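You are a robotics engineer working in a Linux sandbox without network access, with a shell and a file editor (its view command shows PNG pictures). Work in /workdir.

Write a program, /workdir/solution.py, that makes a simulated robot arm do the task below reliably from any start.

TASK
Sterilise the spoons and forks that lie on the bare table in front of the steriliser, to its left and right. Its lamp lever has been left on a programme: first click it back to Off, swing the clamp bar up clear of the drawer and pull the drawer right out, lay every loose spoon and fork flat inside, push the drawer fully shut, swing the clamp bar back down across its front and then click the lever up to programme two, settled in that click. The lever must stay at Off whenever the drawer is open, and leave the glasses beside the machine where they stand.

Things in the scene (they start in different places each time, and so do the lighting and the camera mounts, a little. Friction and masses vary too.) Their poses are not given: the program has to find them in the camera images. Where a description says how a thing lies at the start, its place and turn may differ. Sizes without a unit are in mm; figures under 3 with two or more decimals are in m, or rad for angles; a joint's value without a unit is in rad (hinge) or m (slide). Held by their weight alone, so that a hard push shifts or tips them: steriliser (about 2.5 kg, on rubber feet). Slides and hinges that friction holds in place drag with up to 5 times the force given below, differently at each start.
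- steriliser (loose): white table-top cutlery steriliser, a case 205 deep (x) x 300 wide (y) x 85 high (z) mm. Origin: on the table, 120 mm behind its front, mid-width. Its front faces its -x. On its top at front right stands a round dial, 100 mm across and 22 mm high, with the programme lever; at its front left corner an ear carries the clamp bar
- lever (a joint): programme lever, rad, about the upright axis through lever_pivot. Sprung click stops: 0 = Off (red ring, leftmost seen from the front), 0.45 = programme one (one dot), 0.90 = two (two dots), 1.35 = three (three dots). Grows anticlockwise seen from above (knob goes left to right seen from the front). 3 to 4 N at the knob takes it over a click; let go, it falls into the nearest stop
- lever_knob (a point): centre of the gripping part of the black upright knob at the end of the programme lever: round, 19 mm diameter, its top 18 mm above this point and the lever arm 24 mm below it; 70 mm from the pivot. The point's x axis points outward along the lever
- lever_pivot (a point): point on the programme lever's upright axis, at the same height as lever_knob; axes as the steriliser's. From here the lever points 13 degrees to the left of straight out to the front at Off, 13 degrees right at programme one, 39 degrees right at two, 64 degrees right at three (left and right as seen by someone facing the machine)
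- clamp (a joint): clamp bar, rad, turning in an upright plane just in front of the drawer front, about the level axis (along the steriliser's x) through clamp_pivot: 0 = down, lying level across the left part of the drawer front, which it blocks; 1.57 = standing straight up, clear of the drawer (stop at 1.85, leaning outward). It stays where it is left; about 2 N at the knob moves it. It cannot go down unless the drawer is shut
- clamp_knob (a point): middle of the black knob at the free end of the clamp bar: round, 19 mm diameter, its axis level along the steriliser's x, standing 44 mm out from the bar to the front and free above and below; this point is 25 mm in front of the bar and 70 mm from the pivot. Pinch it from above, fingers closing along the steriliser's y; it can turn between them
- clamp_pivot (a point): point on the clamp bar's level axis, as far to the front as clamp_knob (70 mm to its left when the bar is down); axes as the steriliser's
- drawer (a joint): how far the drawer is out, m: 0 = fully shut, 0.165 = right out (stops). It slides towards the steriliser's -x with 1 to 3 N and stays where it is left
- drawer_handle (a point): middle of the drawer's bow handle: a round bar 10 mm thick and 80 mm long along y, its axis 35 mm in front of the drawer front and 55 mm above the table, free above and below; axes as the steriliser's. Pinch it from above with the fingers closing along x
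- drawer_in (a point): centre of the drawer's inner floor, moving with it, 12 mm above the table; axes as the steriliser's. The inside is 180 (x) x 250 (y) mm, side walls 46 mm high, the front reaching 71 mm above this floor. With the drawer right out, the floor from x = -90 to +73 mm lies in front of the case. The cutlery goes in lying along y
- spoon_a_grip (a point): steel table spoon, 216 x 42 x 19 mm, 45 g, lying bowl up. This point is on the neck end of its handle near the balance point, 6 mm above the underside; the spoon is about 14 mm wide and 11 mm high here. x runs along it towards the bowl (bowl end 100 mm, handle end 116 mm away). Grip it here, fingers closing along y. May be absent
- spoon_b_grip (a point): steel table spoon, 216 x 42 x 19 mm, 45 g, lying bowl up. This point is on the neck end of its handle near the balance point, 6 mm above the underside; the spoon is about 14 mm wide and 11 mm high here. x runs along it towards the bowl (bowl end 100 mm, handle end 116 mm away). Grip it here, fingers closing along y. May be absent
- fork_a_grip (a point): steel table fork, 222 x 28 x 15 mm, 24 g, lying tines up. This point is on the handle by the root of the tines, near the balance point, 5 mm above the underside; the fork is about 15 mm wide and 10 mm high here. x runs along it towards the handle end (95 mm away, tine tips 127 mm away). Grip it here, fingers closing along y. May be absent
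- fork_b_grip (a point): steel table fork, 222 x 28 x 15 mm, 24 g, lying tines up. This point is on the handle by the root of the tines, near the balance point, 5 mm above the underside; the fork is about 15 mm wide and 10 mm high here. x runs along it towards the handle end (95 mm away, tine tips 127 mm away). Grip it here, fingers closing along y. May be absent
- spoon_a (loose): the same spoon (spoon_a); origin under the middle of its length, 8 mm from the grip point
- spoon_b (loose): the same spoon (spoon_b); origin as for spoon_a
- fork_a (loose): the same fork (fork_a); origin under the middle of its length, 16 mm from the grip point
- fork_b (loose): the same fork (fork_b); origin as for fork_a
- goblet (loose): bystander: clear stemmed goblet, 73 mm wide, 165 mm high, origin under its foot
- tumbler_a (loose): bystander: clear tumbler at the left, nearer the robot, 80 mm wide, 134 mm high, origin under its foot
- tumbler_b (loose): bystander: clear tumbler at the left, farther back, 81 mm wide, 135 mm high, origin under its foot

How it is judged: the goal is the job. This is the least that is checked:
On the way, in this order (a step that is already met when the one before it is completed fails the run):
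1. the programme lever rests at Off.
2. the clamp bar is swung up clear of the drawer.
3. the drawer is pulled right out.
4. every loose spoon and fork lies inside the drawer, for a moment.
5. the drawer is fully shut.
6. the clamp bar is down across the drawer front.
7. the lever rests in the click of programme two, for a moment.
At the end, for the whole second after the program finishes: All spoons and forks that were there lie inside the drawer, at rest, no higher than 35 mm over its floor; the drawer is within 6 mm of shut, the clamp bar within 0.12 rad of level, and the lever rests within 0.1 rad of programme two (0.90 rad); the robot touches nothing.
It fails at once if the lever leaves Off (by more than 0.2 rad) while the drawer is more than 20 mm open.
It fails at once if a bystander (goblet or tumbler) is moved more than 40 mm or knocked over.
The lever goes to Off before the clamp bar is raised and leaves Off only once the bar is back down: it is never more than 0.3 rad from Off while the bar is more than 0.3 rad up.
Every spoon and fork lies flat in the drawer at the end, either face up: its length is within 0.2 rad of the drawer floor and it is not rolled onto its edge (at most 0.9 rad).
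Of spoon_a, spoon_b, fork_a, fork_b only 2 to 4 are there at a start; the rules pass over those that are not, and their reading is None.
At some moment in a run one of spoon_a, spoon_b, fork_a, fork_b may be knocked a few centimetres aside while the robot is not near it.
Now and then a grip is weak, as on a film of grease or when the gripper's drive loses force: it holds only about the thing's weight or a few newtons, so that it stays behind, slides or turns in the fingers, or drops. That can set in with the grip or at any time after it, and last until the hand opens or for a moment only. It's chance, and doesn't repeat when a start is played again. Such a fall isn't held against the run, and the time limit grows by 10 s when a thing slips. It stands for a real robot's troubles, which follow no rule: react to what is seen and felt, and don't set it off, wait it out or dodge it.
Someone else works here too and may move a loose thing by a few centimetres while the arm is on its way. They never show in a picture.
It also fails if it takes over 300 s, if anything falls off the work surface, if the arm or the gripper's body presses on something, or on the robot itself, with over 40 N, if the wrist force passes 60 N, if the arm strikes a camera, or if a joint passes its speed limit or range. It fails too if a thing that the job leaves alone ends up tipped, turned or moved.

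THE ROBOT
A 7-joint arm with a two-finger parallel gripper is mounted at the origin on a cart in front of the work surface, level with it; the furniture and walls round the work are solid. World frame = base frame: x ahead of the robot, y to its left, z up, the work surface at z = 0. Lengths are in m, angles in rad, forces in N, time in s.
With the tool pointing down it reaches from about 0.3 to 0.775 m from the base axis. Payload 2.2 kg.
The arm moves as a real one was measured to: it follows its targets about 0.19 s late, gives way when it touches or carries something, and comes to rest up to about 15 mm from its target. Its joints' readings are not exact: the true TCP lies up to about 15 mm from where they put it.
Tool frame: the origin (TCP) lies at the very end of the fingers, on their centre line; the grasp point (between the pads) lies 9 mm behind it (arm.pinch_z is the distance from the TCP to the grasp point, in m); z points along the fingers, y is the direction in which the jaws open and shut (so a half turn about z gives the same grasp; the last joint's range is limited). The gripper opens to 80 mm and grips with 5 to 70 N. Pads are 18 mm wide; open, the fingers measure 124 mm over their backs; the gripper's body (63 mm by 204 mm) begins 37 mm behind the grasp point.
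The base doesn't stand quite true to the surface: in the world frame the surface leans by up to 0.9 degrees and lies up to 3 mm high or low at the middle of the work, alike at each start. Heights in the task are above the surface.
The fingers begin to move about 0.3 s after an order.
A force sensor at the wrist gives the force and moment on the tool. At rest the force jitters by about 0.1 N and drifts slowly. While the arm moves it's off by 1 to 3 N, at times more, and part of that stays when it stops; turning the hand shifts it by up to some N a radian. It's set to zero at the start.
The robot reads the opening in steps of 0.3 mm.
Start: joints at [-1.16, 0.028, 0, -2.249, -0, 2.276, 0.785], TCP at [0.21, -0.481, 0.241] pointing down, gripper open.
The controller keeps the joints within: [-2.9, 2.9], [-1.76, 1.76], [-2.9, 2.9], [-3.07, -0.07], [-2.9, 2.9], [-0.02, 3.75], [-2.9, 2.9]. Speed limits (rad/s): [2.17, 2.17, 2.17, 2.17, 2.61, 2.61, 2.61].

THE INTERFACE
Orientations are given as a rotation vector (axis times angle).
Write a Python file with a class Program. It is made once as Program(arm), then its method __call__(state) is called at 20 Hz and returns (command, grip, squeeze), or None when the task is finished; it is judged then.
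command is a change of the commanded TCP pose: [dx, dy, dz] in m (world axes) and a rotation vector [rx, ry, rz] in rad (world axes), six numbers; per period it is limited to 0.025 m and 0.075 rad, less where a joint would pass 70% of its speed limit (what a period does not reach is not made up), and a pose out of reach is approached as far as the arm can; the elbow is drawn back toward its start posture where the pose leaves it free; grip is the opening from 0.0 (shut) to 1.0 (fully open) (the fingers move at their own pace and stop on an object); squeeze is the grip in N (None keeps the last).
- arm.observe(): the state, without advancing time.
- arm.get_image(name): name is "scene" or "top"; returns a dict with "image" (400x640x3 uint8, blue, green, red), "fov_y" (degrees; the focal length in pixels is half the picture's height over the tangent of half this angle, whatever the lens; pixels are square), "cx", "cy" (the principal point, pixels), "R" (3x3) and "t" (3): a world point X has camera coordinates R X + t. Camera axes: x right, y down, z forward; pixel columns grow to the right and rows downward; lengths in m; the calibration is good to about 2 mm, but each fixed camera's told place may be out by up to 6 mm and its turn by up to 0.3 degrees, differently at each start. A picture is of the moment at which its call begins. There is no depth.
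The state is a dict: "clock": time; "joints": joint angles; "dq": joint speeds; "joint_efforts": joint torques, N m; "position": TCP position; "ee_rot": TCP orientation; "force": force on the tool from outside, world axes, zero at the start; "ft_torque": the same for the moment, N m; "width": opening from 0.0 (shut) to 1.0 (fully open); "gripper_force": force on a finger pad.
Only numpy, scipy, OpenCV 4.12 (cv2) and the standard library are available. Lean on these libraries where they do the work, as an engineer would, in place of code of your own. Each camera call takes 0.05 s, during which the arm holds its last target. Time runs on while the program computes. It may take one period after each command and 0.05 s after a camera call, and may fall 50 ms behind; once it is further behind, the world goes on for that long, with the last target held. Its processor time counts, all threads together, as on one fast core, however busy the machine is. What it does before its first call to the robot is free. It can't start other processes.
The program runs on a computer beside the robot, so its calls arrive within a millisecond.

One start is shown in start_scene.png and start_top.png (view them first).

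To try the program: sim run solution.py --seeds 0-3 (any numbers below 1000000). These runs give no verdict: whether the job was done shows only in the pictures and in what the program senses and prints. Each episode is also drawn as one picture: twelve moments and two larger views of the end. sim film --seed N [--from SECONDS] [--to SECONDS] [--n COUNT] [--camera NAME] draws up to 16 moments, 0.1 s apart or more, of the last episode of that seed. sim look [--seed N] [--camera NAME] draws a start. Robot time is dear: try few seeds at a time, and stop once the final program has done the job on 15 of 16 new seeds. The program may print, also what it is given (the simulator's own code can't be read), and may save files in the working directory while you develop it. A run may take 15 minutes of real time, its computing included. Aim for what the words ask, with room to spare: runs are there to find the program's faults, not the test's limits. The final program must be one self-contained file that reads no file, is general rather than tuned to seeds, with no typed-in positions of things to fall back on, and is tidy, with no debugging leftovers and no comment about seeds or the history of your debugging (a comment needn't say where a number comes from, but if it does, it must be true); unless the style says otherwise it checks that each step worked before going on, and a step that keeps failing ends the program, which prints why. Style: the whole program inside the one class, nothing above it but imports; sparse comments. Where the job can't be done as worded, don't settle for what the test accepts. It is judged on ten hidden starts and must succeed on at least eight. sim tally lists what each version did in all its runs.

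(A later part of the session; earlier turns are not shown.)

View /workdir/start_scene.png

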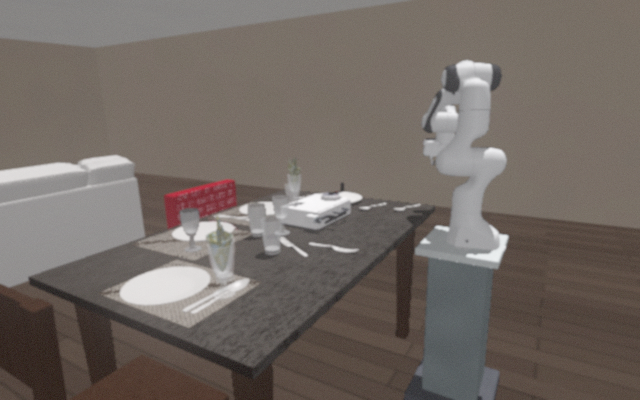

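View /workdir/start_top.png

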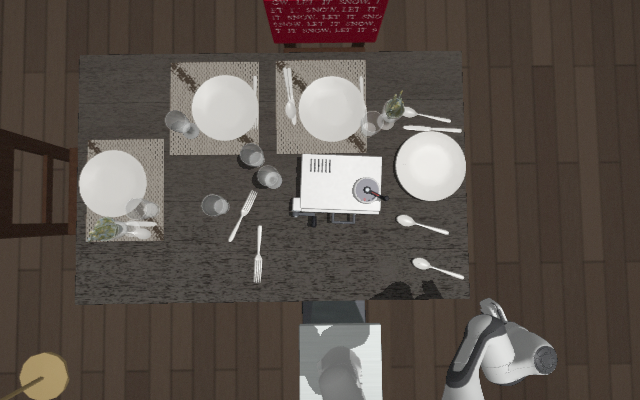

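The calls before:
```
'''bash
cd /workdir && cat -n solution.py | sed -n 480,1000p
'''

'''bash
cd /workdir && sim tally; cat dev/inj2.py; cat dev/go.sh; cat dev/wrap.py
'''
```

```text
   480	                 ((front, -0.135, -1), (self.FRONT, 0.135, self.WALL_TOP)),
   481	                 ((front, -0.145, -1), (front + 0.012, 0.145, 0.083)),
   482	                 ((front - 0.04, -0.06, -1), (front, 0.03, 0.06)),
   483	                 ((-0.152, 0.15, -1), (-0.08, 0.18, self.TOP)),
   484	                 ((-0.19, 0.152, -1), (-0.135, 0.18, 0.137)),
   485	                 ((-0.095, -0.145, -1), (0.005, -0.045, 0.12)),
   486	                 ((-0.125, -0.091, -1), (-0.1, -0.067, 0.157))]
   487	        gaps += [np.maximum(np.subtract(low, local), local - high).max(1) for low, high in boxes]
   488	        for piece in pieces:
   489	            along, aside = self.relative((*piece["centre"], piece["angle"]), points)[:, :2].T
   490	            shape = self.CUTLERY[piece["kind"]]
   491	            half = np.interp(along * 1000, shape["at"], shape["wide"]) / 2000
   492	            gaps.append(np.max([abs(aside) - half, abs(along) - 0.111, points[:, 2] - 0.015], 0) + 0.006)
   493	        return np.min(gaps)
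   494	
   495	    # ------------------------------------------------------------------ motion
   496	
   497	    def tcp(self):
   498	        """Where the fingertips are, or would be if the hand swung upright about its pinch point."""
   499	        return self.state["position"] - self.shift - self.tip(Rotation.from_rotvec(self.state["ee_rot"]))
   500	
   501	    def tip(self, turn):
   502	        return self.PINCH * (turn.as_matrix()[:, 2] + (0, 0, 1))
   503	
   504	    def force(self):
   505	        return np.array(self.state["force"])
   506	
   507	    def gap(self):
   508	        return self.state["width"] * self.JAW
   509	
   510	    def frames(self):
   511	        frame, frames = np.eye(4), []
   512	        for (a, d, twist), q in zip(self.LINKS, self.state["joints"]):
   513	            c, s, ct, st = np.cos(q), np.sin(q), 1 - abs(twist), twist
   514	            frame = frame @ [[c, -s, 0, a], [s * ct, c * ct, -st, -d * st], [s * st, c * st, ct, d * ct], [0, 0, 0, 1]]
   515	            frames.append(frame)
   516	        return np.array(frames)
   517	
   518	    def aim(self, point, yaw=None, lean=None):
   519	        """One period's order, kept small enough to be carried out in full."""
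   520	        self.yaw = self.yaw if yaw is None else yaw
   521	        self.lean = self.lean if lean is None else lean
   522	        turn = Rotation.from_euler("xz", (np.pi - self.lean, self.yaw))
   523	        order = np.r_[point + self.tip(turn) + self.shift + self.trim - self.target, (turn * self.turn.inv()).as_rotvec()]
   524	        frames = self.frames()
   525	        axes = frames[:, :3, 2]
   526	        jacobian = np.c_[np.cross(axes, self.state["position"] - frames[:, :3, 3]), axes].T
   527	        joints = np.abs(np.linalg.pinv(jacobian, 1e-3) @ order) / (0.56 * self.SPEEDS * self.DT)
   528	        excess = max(1.0, joints.max(), np.linalg.norm(order[:3]) / 0.024, np.linalg.norm(order[3:]) / 0.074)
   529	        order /= excess
   530	        self.behind = excess > 1
   531	        self.target = self.target + order[:3]
   532	        self.turn = Rotation.from_rotvec(order[3:]) * self.turn
   533	        return order, float(np.clip(self.opening / self.JAW, 0, 1)), float(self.squeeze)
   534	
   535	    def resync(self):
   536	        """If the arm rests far from its target, part of an order was dropped: count from where it is."""
   537	        if np.abs(self.state["dq"]).max() < 0.08 and np.linalg.norm(self.state["position"] - self.target) > 0.022:
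   538	            self.target = np.array(self.state["position"], float)
   539	            self.turn = Rotation.from_rotvec(self.state["ee_rot"])
   540	
   541	    def aimed(self):
   542	        return self.target - self.tip(self.turn) - self.shift - self.trim
   543	
   544	    def pause(self, seconds):
   545	        for _ in range(round(seconds / self.DT)):
   546	            yield self.aim(self.aimed())
   547	
   548	    def trajectory(self, legs):
   549	        """Poses (x, y, z, yaw, lean), one per period, along legs (point, yaw, lean, speed), with rounded corners."""
   550	        poses, times = [np.r_[self.aimed(), self.yaw, self.lean]], [0.0]
   551	        for point, yaw, lean, speed in legs:
   552	            poses.append(np.r_[point, yaw, lean])
   553	            change = poses[-1] - poses[-2]
   554	            swing = np.arctan2(poses[-1][1], poses[-1][0]) - np.arctan2(poses[-2][1], poses[-2][0])
   555	            times.append(times[-1] + max(np.linalg.norm(change[:3]) / speed, np.hypot(change[3] / 1.4, change[4] / 0.7),
   556	                                         abs(change[3] - swing) / 1.45))
   557	        ticks = np.arange(-2, times[-1] / self.DT + 4) * self.DT
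   558	        path = np.column_stack([np.interp(ticks, times, column) for column in np.transpose(poses)])
   559	        return uniform_filter1d(path, 7, axis=0, mode="nearest")
   560	
   561	    def run(self, path):
   562	        for pose in path:
   563	            yield self.aim(pose[:3], *pose[3:])
   564	            for _ in range(10):
   565	                if self.behind:
   566	                    yield self.aim(pose[:3], *pose[3:])
   567	
   568	    def glide(self, legs):
   569	        yield from self.run(self.trajectory(legs))
   570	
   571	    def rise(self, z):
   572	        """Straight up, slowly at first because the arm strays sideways with speed."""
   573	        here = self.aimed()
   574	        if here[2] < z - 0.002:
   575	            yield from self.glide([(self.over(here, min(z, here[2] + 0.04)), self.yaw, self.lean, 0.1),
   576	                                   (self.over(here, z), self.yaw, self.lean, 0.2)])
   577	
   578	    def travel(self, goal, yaw, lean=0.0):
   579	        """Go to a point, over the top of everything unless it is close by."""
   580	        self.trim[:] = 0
   581	        here, legs = self.aimed(), []
   582	        if np.linalg.norm(here[:2] - goal[:2]) > 0.03:
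   583	            legs = [(self.over(here, max(here[2], self.SAFE_Z - 0.01)), self.yaw, self.lean, 0.22),
   584	                    (self.over(goal, self.SAFE_Z), yaw, lean, 0.33)]
   585	        yield from self.glide(legs + [(goal, yaw, lean, 0.2)])
   586	
   587	    def hover(self, local, yaw, lean=0.0):
   588	        """Stop over a point of the steriliser, having had a fresh look at it from there."""
   589	        for _ in range(3):
   590	            goal = self.on_case(local)
   591	            heading = self.case[2] + yaw
   592	            fresh = self.state["clock"] - self.seen_at < 1.0
   593	            if fresh and np.linalg.norm(self.aimed() - goal) < 0.018 and abs(heading - self.yaw) < 0.04 and abs(lean - self.lean) < 0.01:
   594	                return
   595	            yield from self.travel(goal, heading, lean)
   596	            yield from self.pause(0.3)
   597	            self.look()
   598	
   599	    def descend(self, goal, slow_part, slow, guard=4.5):
   600	        """Come straight down, trimming away the arm's error. False if the hand meets something."""
   601	        self.rest, pressed, waited = self.force(), 0, 0
   602	        z, gate = self.aimed()[2], goal[2] + slow_part
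   603	        trail = [z] * 5
   604	        while waited < 50:
   605	            arrived = trail[0] <= goal[2]
   606	            error = goal - self.tcp()
   607	            if arrived and np.abs(error).max() < 0.0018:
   608	                break
   609	            held = gate - 0.004 < z <= gate and np.abs(error[:2]).max() > 0.003 and waited < 25
   610	            waited += held or arrived
   611	            if not held:
   612	                z = max(z - self.DT * np.clip(4 * (z - gate), slow, 0.13), goal[2])
   613	            trail = trail[1:] + [z]
   614	            self.trim = np.clip(self.trim + 0.13 * np.clip(error, -0.006, 0.006) * (1, 1, arrived), -0.025, 0.025)
   615	            yield self.aim(self.over(goal, z))
   616	            pressed = pressed + 1 if (self.force() - self.rest)[2] > guard else 0
   617	            if pressed == 2:
   618	                return False
   619	        return True
   620	
   621	    def follow(self, path, length, speed, twist=0.0, drawer=False):
   622	        """Drive a gripped part along path(s), pulling only along the tangent, until the hand has really got there."""
   623	        def tangent(s):
   624	            return (self.on_case(path(s + 0.001)) - self.on_case(path(s - 0.001))) / 0.002
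   625	
   626	        offset, yaw, grip = self.tcp() - self.on_case(path(0.0)), self.yaw, self.gap()
   627	        done, sent, drags, sink = 0.0, 0.004, [], 0.0
   628	        for tick in itertools.count():
   629	            done += (self.tcp() - offset - self.on_case(path(done))) @ tangent(done)
   630	            left, force = length - done, self.force() - self.rest
   631	            drag = -force @ tangent(done)
   632	            if done > 0.003 and left > 0.012:
   633	                drags.append(drag)
   634	            at_stop = drawer and drags and left < 0.009 and drag > np.median(drags[-12:]) + 2.5
   635	            if left < 0.001 or at_stop or drag > 18 or sent > length + 0.06 or abs(self.gap() - grip) > 0.005:
   636	                break
   637	            if drawer:
   638	                # Leaning on a stiff drawer adds to the grip of the machine's feet, up to what would tip it.
   639	                press = np.clip(3 * (drag - 5.5), 0, 1.0 / (-0.1 - path(done)[0]))
   640	                sink = np.clip(sink + 0.004 * self.DT * (press - force[2]), -0.005, 0.015)
   641	            pace = min(0.02 + 0.008 * tick, np.clip(2.2 * (left - 0.008), 0.018, speed))
   642	            sent += pace * self.DT
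   643	            ahead = done + np.clip(sent - done, 0, 0.2 * pace)
   644	            point = self.on_case(path(ahead)) + offset + tangent(ahead) * (sent - ahead) - (0, 0, sink)
   645	            yield self.aim(point, yaw + twist * ahead)
   646	
   647	    def relax(self):
   648	        """Stop pressing: aim at where the hand is."""
   649	        self.trim[:] = 0
   650	        yield self.aim(self.tcp())
   651	
   652	    def close(self, squeeze):
   653	        self.opening, self.squeeze = 0.0, squeeze
   654	        yield from self.fingers_rest()
   655	
   656	    def fingers_rest(self):
   657	        yield from self.pause(0.4)
   658	        for _ in range(20):
   659	            before = self.gap()
   660	            yield from self.pause(0.1)
   661	            if abs(self.gap() - before) < 0.0012:
   662	                break
   663	
   664	    def pinch(self, local, thickness, squeeze):
   665	        """Come down round a knob or bar of the steriliser and grip it."""
   666	        point = self.on_case(local)
   667	        if not (yield from self.descend(point, 0.036, 0.06, guard=4)) and self.tcp()[2] > point[2] + 0.004:
   668	            self.say("the fingers met something on the way down")
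   669	            return False
   670	        yield from self.close(squeeze)
   671	        yield from self.relax()
   672	        return abs(self.gap() - thickness) < 0.005
   673	
   674	    def let_go(self, opening):
   675	        self.opening = opening
   676	        yield from self.relax()
   677	        yield from self.fingers_rest()
   678	
   679	    # ------------------------------------------------------------------ geometry
   680	
   681	    @staticmethod
   682	    def unit(angle):
   683	        return np.array([np.cos(angle), np.sin(angle)])
   684	
   685	    @staticmethod
   686	    def placed(pose, points):
   687	        """Points given in the frame pose = (x, y, yaw), in the world."""
   688	        points = np.array(points, float)
   689	        c, s = np.cos(pose[2]), np.sin(pose[2])
   690	        points[..., :2] = points[..., :2] @ np.array([[c, s], [-s, c]]) + pose[:2]
   691	        return points
   692	
   693	    @staticmethod
   694	    def relative(pose, points):
   695	        points = np.array(points, float)
   696	        c, s = np.cos(pose[2]), np.sin(pose[2])
   697	        points[..., :2] = (points[..., :2] - pose[:2]) @ np.array([[c, -s], [s, c]])
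   698	        return points
   699	
   700	    def on_case(self, points):
   701	        return self.placed(self.case, points)
   702	
   703	    def in_case(self, points):
   704	        return self.relative(self.case, points)
   705	
   706	    @staticmethod
   707	    def mesh(xs, ys, z):
   708	        x, y = np.meshgrid(xs, ys, indexing="ij")
   709	        return np.stack([x, y, np.full_like(x, z)], -1)
   710	
   711	    # ------------------------------------------------------------------ vision
   712	
   713	    def look(self):
   714	        self.state = self.arm.observe()
   715	        self.camera = self.arm.get_image("top")
   716	        self.seen_at = self.state["clock"]
   717	        self.resync()
   718	        self.colour = self.camera["image"].astype(np.float32)
   719	        self.grey = self.colour.mean(2)
   720	        self.find_wrist()
   721	        self.find_arm()
   722	        self.find_case()
   723	        if self.plates is None:
   724	            self.find_plates()
   725	        self.find_bright()
   726	
   727	    def project(self, points):
   728	        """Column, row and pixels per metre."""
   729	        cam = self.camera
   730	        seen = points @ np.transpose(cam["R"]) + cam["t"]
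   731	        scale = self.grey.shape[0] / 2 / np.tan(np.radians(cam["fov_y"]) / 2) / seen[..., 2]
   732	        return scale * seen[..., 0] + cam["cx"], scale * seen[..., 1] + cam["cy"], scale
   733	
   734	    def sample(self, points, image=None):
   735	        """The picture's brightness, or another image's value, at world points."""
   736	        u, v, _ = self.project(points)
   737	        return map_coordinates(self.grey if image is None else image, [v, u], order=1, mode="nearest")
   738	
   739	    def find_arm(self):
   740	        self.hidden = np.zeros_like(self.grey)
   741	        frames = self.frames()
   742	        for link, centre, radius in self.BALLS:
   743	            u, v, scale = self.project((frames[link] @ (*centre, 1))[:3] - self.shift)
   744	            cv2.circle(self.hidden, (round(u), round(v)), round(radius * scale), 1.0, -1)
   745	
   746	    def find_bright(self):
   747	        """How much brighter than the table round it each pixel is, leaving out arm, plates and machine."""
   748	        self.covered = np.maximum(self.hidden, self.plate_mask)
   749	        front = self.FRONT - self.drawer
   750	        for (x0, x1), (y0, y1) in (((self.FRONT, 0.088), (-0.153, 0.153)), ((-0.152, -0.078), (0.14, 0.18)),
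   751	                                   ((front, self.FRONT), (-0.132, 0.132)), ((front - 0.003, front + 0.015), (-0.148, 0.148))):
   752	            self.paint(self.covered, self.on_case(list(itertools.product((x0, x1), (y0, y1), (0.01, self.TOP)))))
   753	        bare = np.where(self.covered > 0, self.wood, self.grey)
< truncated lines 275-297 >
...ter = ((x > -0.08) & (abs(depth - d) < 0.008) for d in (-0.008, 0.008))
   777	            template = (inner / inner.sum() - outer / outer.sum()).astype(np.float32)
   778	            _, score, _, (j, i) = cv2.minMaxLoc(cv2.matchTemplate(view, template, cv2.TM_CCORR))
   779	            found.append((score, *grid[i + 50, j + 50, :2], yaw))
   780	        if not self.fit_case(np.array(max(found)[1:])) and self.case is None:
   781	            raise self.Failure("cannot see the steriliser")
   782	
   783	    def fit_case(self, pose):
   784	        back = [(0.0843, y, 1, 0) for y in np.linspace(-0.14, 0.14, 40)]
   785	        sides = [(x, 0.1493 * s, 0, s) for s in (1, -1) for x in np.linspace(-0.07, 0.075, 24)]
   786	        edge, normal = np.hsplit(np.array(back + sides), 2)
   787	        steps = np.linspace(-0.014, 0.014, 57)
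   788	        rays = edge[:, None] + normal[:, None] * steps[:, None]
   789	        rays = np.concatenate([rays, np.full_like(rays[..., :1], self.TOP)], -1)
   790	        slope = np.c_[normal, edge[:, 0] * normal[:, 1] - edge[:, 1] * normal[:, 0]]
   791	        for _ in range(3):
   792	            values = self.sample(self.placed(pose, rays))
   793	            inside, outside = values[:, :8].mean(1), values[:, -12:-4].mean(1)
   794	            good = (inside > 1.3 * outside + 10) & self.visible(self.placed(pose, rays[:, 28]))
   795	            if good.sum() < 25:
   796	                return False
   797	            share = (values - outside[:, None])[good] / (inside - outside)[good, None]
   798	            offset = steps[0] + (np.clip(share, 0, 1).sum(1) - 0.5) * 0.0005
   799	            fit = least_squares(lambda d: slope[good] @ d - offset, np.zeros(3), loss="cauchy", f_scale=0.001)
   800	            pose = np.r_[self.placed(pose, fit.x[:2]), pose[2] + fit.x[2]]
   801	        facing = normal[good][abs(fit.fun) < 0.003]
   802	        if facing[:, 0].sum() < 20 or abs(facing[:, 1]).sum() < 14:
   803	            return False
   804	        self.case = pose
   805	        return True
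   806	
   807	    def find_wrist(self):
   808	        """Compare the dark cap above the hand with where the joints put it."""
   809	        frame = self.frames()[5]
   810	        centre = (frame @ self.CAP)[:3] - (0, 0, self.shift[2])
   811	        ring = self.unit(np.linspace(0, 2 * np.pi, 48, endpoint=False)).T @ frame[:3, [0, 2]].T
   812	
   813	        def misfit(shift):
   814	            middle = centre - np.concatenate([shift, 0 * shift[..., :1]], -1)[..., None, :]
   815	            outer, inner = (self.sample(middle + ring * (self.CAP_RADIUS + d)) for d in (0.002, -0.002))
   816	            return -np.tanh((outer - inner) / 50).mean(-1)
   817	
   818	        span = np.arange(-0.03, 0.0301, 0.002)
   819	        tries = self.mesh(span, span, 0.0)[..., :2].reshape(-1, 2)
   820	        first = tries[misfit(tries).argmin()]
   821	        fit = minimize(misfit, first, method="Nelder-Mead",
   822	                       options=dict(xatol=1e-4, initial_simplex=first + [(0, 0), (0.001, 0), (0, 0.001)]))
   823	        if fit.fun < -0.35:
   824	            self.shift[:2] = fit.x
   825	
   826	    def lever_angle(self):
   827	        angles = np.arange(-0.25, 1.6, 0.01)
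   828	        arm = np.array([(r, w) for r in np.linspace(0.016, 0.056, 12) for w in (-0.004, 0, 0.004)])
   829	        green = self.colour[..., 1]
   830	        rays = np.array([self.placed((*self.LEVER_PIVOT[:2], self.LEVER_OFF + a), arm) for a in angles])
   831	        rays = np.concatenate([rays, np.full_like(rays[..., :1], 0.116)], -1)
   832	        return angles[self.sample(self.on_case(rays), green).mean(1).argmin()]
   833	
   834	    def clamp_angle(self):
   835	        """The black knob is bluer than the brown table, in light and in shadow alike."""
   836	        blue = (self.colour[..., 0] - self.colour[..., 2]) / (self.grey + 10) * (self.grey < 130)
   837	        angles = np.arange(-0.1, 1.9, 0.02)
   838	        knobs = np.array([self.clamp_point(a) + (0.003, 0, self.PINCH) for a in angles])
   839	        core, flank = (self.mesh(np.linspace(-0.014, 0.014, 8), ys, 0.0).reshape(-1, 3)
   840	                       for ys in (np.linspace(-0.008, 0.008, 5), (-0.015, -0.012, 0.012, 0.015)))
   841	        core, flank = (self.sample(self.on_case(knobs[:, None] + part), blue).mean(1) for part in (core, flank))
   842	        return angles[(core - flank).argmax()]
   843	
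   844	    def drawer_opening(self):
   845	        """Where the white top of the drawer's front gives way to the table."""
   846	        openings = np.arange(-0.006, 0.18, 0.001)
   847	        edge = self.on_case(self.mesh(self.FRONT + 0.0007 - openings, np.linspace(-0.135, 0.135, 37), 0.083))
   848	        inward = np.r_[self.unit(self.case[2]), 0]
   849	        inside, outside = (np.mean([self.sample(edge + inward * way * d) for d in (0.001, 0.003, 0.005)], 0) for way in (1, -1))
   850	        seen = self.visible(edge) & self.visible(edge - inward * 0.006)
   851	        score = (np.log((inside + 10) / (outside + 10)) * seen).sum(1) / np.maximum(seen.sum(1), 6)
   852	        return openings[score.argmax()]
   853	
   854	    def find_glasses(self, pieces):
   855	        """Glasses show as grey discs, their thick bottoms. One that is out of sight is remembered."""
   856	        grid, view, wood = self.table, self.sample(self.table), self.wood
   857	        view[~self.visible(grid)] = 0
   858	        solid = cv2.erode(view, cv2.getStructuringElement(cv2.MORPH_ELLIPSE, (11, 11)))
   859	        wide = cv2.morphologyEx(view, cv2.MORPH_OPEN, np.ones((23, 23), np.uint8))
   860	        mask = (solid > 1.3 * wood) & (wide < 1.5 * wood) & (self.in_case(grid)[..., 1] > 0.18) & (grid[..., 0] > 0.3)
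   861	        centres = cv2.connectedComponentsWithStats(mask.astype(np.uint8))[3][1:]
   862	        spots = [grid[0, 0, :2] + self.CELL * centre[::-1] for centre in centres]
   863	        spots = [spot for spot in spots if not any(self.covers(piece, spot, 0.015) for piece in pieces)]
   864	        self.glasses = spots + [old for old in self.glasses if all(np.linalg.norm(old - new) > 0.05 for new in spots)]
   865	
   866	    def find_plates(self):
   867	        """The table's own brightness, the wide white shapes on it, and a map of the distance to them."""
   868	        grid = self.table
   869	        self.wood = np.median(self.sample(grid[(abs(grid[..., 0] - 0.45) < 0.2) & (abs(grid[..., 1]) < 0.5)]))
   870	        white = ((self.grey > 1.8 * self.wood) & (self.hidden == 0)).astype(np.float32)
   871	        white = cv2.morphologyEx(white, cv2.MORPH_OPEN, cv2.getStructuringElement(cv2.MORPH_ELLIPSE, (41, 41)))
   872	        labels = cv2.connectedComponents(white.astype(np.uint8))[1]
   873	        u, v, _ = self.project(self.on_case((0, 0, self.TOP)))
   874	        white[labels == labels[round(v), round(u)]] = 0
   875	        self.plate_mask = cv2.dilate(white, np.ones((3, 3), np.uint8))
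   876	        white = (self.sample(grid + (0, 0, 0.015), white) > 0.5).astype(np.uint8)
   877	        inside, outside = (cv2.distanceTransform(part, cv2.DIST_L2, 5) for part in (white, 1 - white))
   878	        self.plates = (outside - inside) * self.CELL
   879	
   880	    def find_astride(self):
   881	        """A bright shape sticking out over a side wall of the drawer: (x, side, overhang), or None."""
   882	        xs = np.arange(self.FRONT - self.drawer + 0.024, self.FRONT - 0.008, 0.002)
   883	        ys = np.arange(self.WALL + 0.008, 0.34, 0.002)
   884	        for side in (1, -1):
   885	            points = self.on_case(self.mesh(xs, side * ys, self.WALL_TOP + 0.003))
   886	            light = (self.sample(points) > 1.4 * self.wood) & self.visible(points)
   887	            labels, stats = cv2.connectedComponentsWithStats(light.astype(np.uint8))[1:3]
   888	            for label, (left, _, length, _, area) in enumerate(stats[1:], 1):
   889	                if left == 0 and length >= 2 and area >= 6:
   890	                    return xs[labels[:, 0] == label].mean(), side, ys[length - 1] - self.WALL
   891	        return None
   892	
   893	    def find_clutter(self, piece):
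   894	        """A mask of the bright things on the table other than this piece."""
   895	        own = np.zeros_like(self.grey)
   896	        shape = self.CUTLERY[piece["kind"]]
   897	        for k in range(len(shape["at"]) - 1):
   898	            corners = [(shape["at"][i] * 0.00104, side * (shape["wide"][i] / 2000 + 0.004), 0.008) for i in (k, k + 1) for side in (1, -1)]
   899	            self.paint(own, self.placed((*piece["centre"], piece["angle"]), corners))
   900	        return cv2.dilate((self.bright > 0.4) * (1 - own), np.ones((3, 3), np.uint8))
   901	
   902	    def find_held(self, plan):
   903	        """How far from its middle the held piece is gripped, how it is skewed, and whether it is about level."""
   904	        covered, tcp = np.maximum(self.covered, plan["clutter"]), self.tcp()
   905	        strip = self.mesh(np.arange(-0.19, 0.191, 0.003), np.arange(-0.036, 0.037, 0.003), tcp[2] + 0.01).reshape(-1, 3)
   906	        points = self.placed((*tcp[:2], self.yaw + np.pi * (plan["head"] != plan["drop"])), strip)
   907	        seen = self.visible(points, covered)
   908	        x, y, bright = strip[seen, 0], strip[seen, 1], np.minimum(1.5 * self.sample(points[seen], self.bright), 1)
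   909	
   910	        def model(along, aside, skew, scale):
   911	            return self.outline(plan["piece"]["kind"], x / scale + along, y - aside - skew * x, 0.005)
   912	
   913	        def misfit(p):
   914	            prior = 300 * abs(p[0] - plan["along"]) + 60 * abs(p[2]) + 150 * abs(p[3] - 1)
   915	            return np.sum((model(*p) - bright) ** 2) + prior
   916	
   917	        starts = itertools.product(plan["along"] + np.arange(-0.07, 0.071, 0.007), (-0.005, 0, 0.005), (0,), (0.5, 0.7, 0.85, 1))
   918	        start = np.array(min(starts, key=misfit))
   919	        simplex = start + np.r_[np.zeros((1, 4)), np.diag([0.004, 0.002, 0.03, 0.03])]
   920	        fit = minimize(misfit, start, method="Nelder-Mead", options=dict(xatol=1e-3, fatol=0.1, initial_simplex=simplex))
   921	        cover = model(*fit.x)
   922	        found = cover.sum() < 15 or np.sum(cover * bright) > 0.5 * cover.sum()
   923	        return fit.x[0], fit.x[2], found and fit.x[3] > 0.85
   924	
   925	    def covers(self, piece, points, margin):
   926	        offset = self.relative((*piece["centre"], piece["angle"]), points)
   927	        return (abs(offset[..., 0]) < 0.11 + margin) & (abs(offset[..., 1]) < margin)
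   928	
   929	    def outline(self, kind, along, aside, soft):
   930	        """How much of a piece covers points given in its own frame, 0 to 1."""
   931	        shape = self.CUTLERY[kind]
   932	        half = np.interp(along * 1000, shape["at"], shape["wide"]) / 2000
   933	        depth = np.minimum(half - abs(aside), shape["at"][-1] / 1000 - abs(along))
   934	        return np.clip(0.5 + depth / soft, 0, 1)
   935	
   936	    def handle_filters(self):
   937	        """Spectra of a bright stick, dark on both sides of its handle half, at every angle."""
   938	        offsets = [np.fft.fftfreq(n, 1 / n) * self.CELL for n in self.table.shape[:2]]
   939	        filters = []
   940	        for angle in self.angles:
   941	            along, aside, _ = np.moveaxis(self.relative((0, 0, angle), self.mesh(*offsets, 0.0)), -1, 0)
   942	            core = (abs(aside) < 0.005) & (abs(along) < 0.11)
   943	            flank = (abs(abs(aside) - 0.02) < 0.005) & (abs(along + 0.055) < 0.05)
   944	            filters.append(rfft2((core / core.sum() - 0.7 * flank / flank.sum()).astype(np.float32)).conj())
   945	        return np.array(filters)
   946	
   947	    def find_cutlery(self):
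   948	        """Match spoon and fork outlines to the narrow bright shapes within reach."""
   949	        grid = self.table
   950	        scores = irfft2(rfft2(np.minimum(1.5 * self.sample(grid, self.bright), 1)) * self.filters)
   951	        score = scores.max(0)
   952	        reach = np.hypot(grid[..., 0], grid[..., 1])
   953	        score[(reach < 0.25) | (reach > 0.83) | (grid[..., 0] < 0.2)] = 0
   954	        pieces = []
   955	        for _ in range(12):
   956	            i, j = np.unravel_index(score.argmax(), score.shape)
   957	            if score[i, j] < 0.45:
   958	                break
   959	            pose = np.r_[grid[i, j, :2], self.angles[scores[:, i, j].argmax()]]
   960	            score[self.covers(dict(centre=pose[:2], angle=pose[2]), grid, 0.022)] = 0
   961	            spine = self.placed(pose, np.outer(np.linspace(-0.1, 0.1, 11), (1, 0)))
   962	            if any(self.covers(other, spine, 0.012).mean() > 0.4 for other in pieces):
   963	                continue
   964	            piece = self.fit_piece(pose)
   965	            if piece["match"] > 0.7 or (piece["match"] > 0.45 and piece["fill"] > 0.72):
   966	                pieces.append(piece)
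   967	        return pieces
   968	
   969	    def agreement(self, kind, pose):
   970	        """How well the uncovered part of an outline matches the picture, and how large that part is."""
   971	        near, model = self.templates[kind]
   972	        points = self.placed(pose, near)
   973	        seen = self.visible(points, self.covered)
   974	        share = np.mean(seen[model > 0.5])
   975	        if share < 0.08:
   976	            return 0.0, share
   977	        values, model = self.sample(points[seen], self.bright), model[seen]
   978	        return np.mean(values * (model - model.mean())) / (values.std() + 0.01) / (model.std() + 0.01), share
   979	
   980	    def still_there(self, piece):
   981	        """False if what the arm leaves in view of the piece is out of place, unless a second look found it there."""
   982	        match, share = self.agreement(piece["kind"], (*piece["centre"], piece["angle"]))
   983	        confirmed = self.doubted is not None and np.linalg.norm(self.doubted - piece["centre"]) < 0.005
   984	        self.doubted = piece["centre"]
   985	        return confirmed or share < 0.08 or match > 0.55
   986	
   987	    def template(self, kind):
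   988	        points = self.mesh(np.arange(-0.12, 0.121, 0.004), np.arange(-0.03, 0.031, 0.003), 0.008).reshape(-1, 3)
   989	        near = points[self.outline(kind, points[:, 0], points[:, 1], 0.022) > 0]
   990	        model = self.outline(kind, near[:, 0], near[:, 1], 0.005)
   991	        return near, (model - model.mean()) / model.std()
   992	
   993	    def fit_piece(self, pose):
   994	        bright = self.bright + 0.3 * self.covered
   995	
   996	        def misfit(p, kind):
   997	            near, model = self.templates[kind]
   998	            seen = self.sample(self.placed(p, near), bright)
   999	            return -np.mean(seen * model) / (seen.std() + 0.01)
  1000
```

```text
version 1, dev/cap.py: 8 runs, on seeds 0-7; peak wrist force 0 N, highest fall 0 mm, largest shift of a thing to be left alone 0 mm
version 2, dev/ex1.py: 1 runs, on seeds 0; peak wrist force 11 N, highest fall 0 mm, largest shift of a thing to be left alone 0 mm
version 3, dev/logged.py: 2 runs, on seeds 1-2; peak wrist force 23 N, highest fall 74 mm, largest shift of a thing to be left alone 0 mm
version 4, dev/logged.py: 4 runs, on seeds 1-4; peak wrist force 17 N, highest fall 18 mm, largest shift of a thing to be left alone 0 mm
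version 5, dev/logged.py: 3 runs, on seeds 1-3; peak wrist force 16 N, highest fall 19 mm, largest shift of a thing to be left alone 0 mm
version 6, dev/logged.py: 4 runs, on seeds 1-2,5-6; peak wrist force 16 N, highest fall 20 mm, largest shift of a thing to be left alone 0 mm
version 7, dev/logged.py: 4 runs, on seeds 0,5,7-8; peak wrist force 18 N, highest fall 23 mm, largest shift of a thing to be left alone 0 mm
version 8, dev/logged.py: 4 runs, on seeds 0,5,7-8; peak wrist force 19 N, highest fall 66 mm, largest shift of a thing to be left alone 1 mm
version 9, dev/logged.py: 4 runs, on seeds 0,5,7-8; peak wrist force 11 N, highest fall 62 mm, largest shift of a thing to be left alone 3 mm
The program as it stands hasn't run.


_L = Program
class Program(_L):
    force_open = None
    fired = ()
    where = ''
    def once(s, k):
        if k in s.fired: return False
        s.fired += (k,); s.say('INJECT ' + k); return True
    def place(s, plan):
        s.where = 'place'; r = yield from super().place(plan); s.where = ''; s.force_open = None; return r
    def set_drawer(s, goal):
        if goal == 0:
            s.look(); raise s.Failure('test over')
        yield from super().set_drawer(goal)
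    def find_held(s, plan):
        r = super().find_held(plan)
        if s.name.startswith('664') and s.loaded == 1 and s.once('misplace'):
            plan['along'] += 0.03; return r[0] + 0.03, r[1], r[2]
        if s.name.startswith('724') and s.loaded == 1 and s.once('putback'): return r[0], r[1], False
        return r
    def __call__(s, st):
        r = super().__call__(st)
        if r is None: return r
        x, y, z = s.in_case(s.aimed()); n = s.name[:3]
        if s.where == 'place':
            if n == '639' and z > .1 and abs(y) < .245 and s.once('wall'): s.force_open = 6
            if n == '639' and s.loaded == 1 and z > .1 and 0 < y < .255 and s.once('wall2'): s.force_open = 6
            if n == '674' and z > .1 and abs(y) < .283 and s.state['clock'] - s.seen_at < 1 and s.once('wall-out'): s.force_open = 6
            if n == '724' and z > .09 and s.once('table'): s.force_open = 6
        if s.force_open:
            s.force_open -= 1
            return r[0], 0.35, r[2]
        return r
#!/bin/bash
cd /workdir; cat solution.py dev/wrap.py $2 > dev/logged.py; time sim run dev/logged.py --seeds $1


import pickle as _pk, time as _t
_Base = Program
class Program(_Base):
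    def __init__(s, arm):
        super().__init__(arm); s.log=[]; s.pics=[]; s.t0=_t.time(); s.name=None; s.imt=0
    def look(s,*a,**k):
        t=_t.time(); r=super().look(*a,**k); s.imt+=_t.time()-t
        s.name=s.name or '%d_%d'%(s.case[0]*1000,s.case[1]*1000)
        s.pics.append((s.state['clock'],s.state,s.camera,s.case.copy(),s.shift.copy(),s.drawer,0))
        return r
    def __call__(s, st):
        try: r=super().__call__(st)
        except Exception:
            import traceback; print(traceback.format_exc()); r=None
        s.log.append(dict(st,target=s.target.copy(),shift=s.shift.copy(),case=s.case.copy(),opening=s.opening))
        if r is None or len(s.log)%200==0: _pk.dump((s.log,s.pics),open('/workdir/data/run_%s.pkl'%s.name,'wb'))
        if r is None: print('log',s.name,'wall',round(_t.time()-s.t0),'looks',len(s.pics),round(s.imt))
        return r
```

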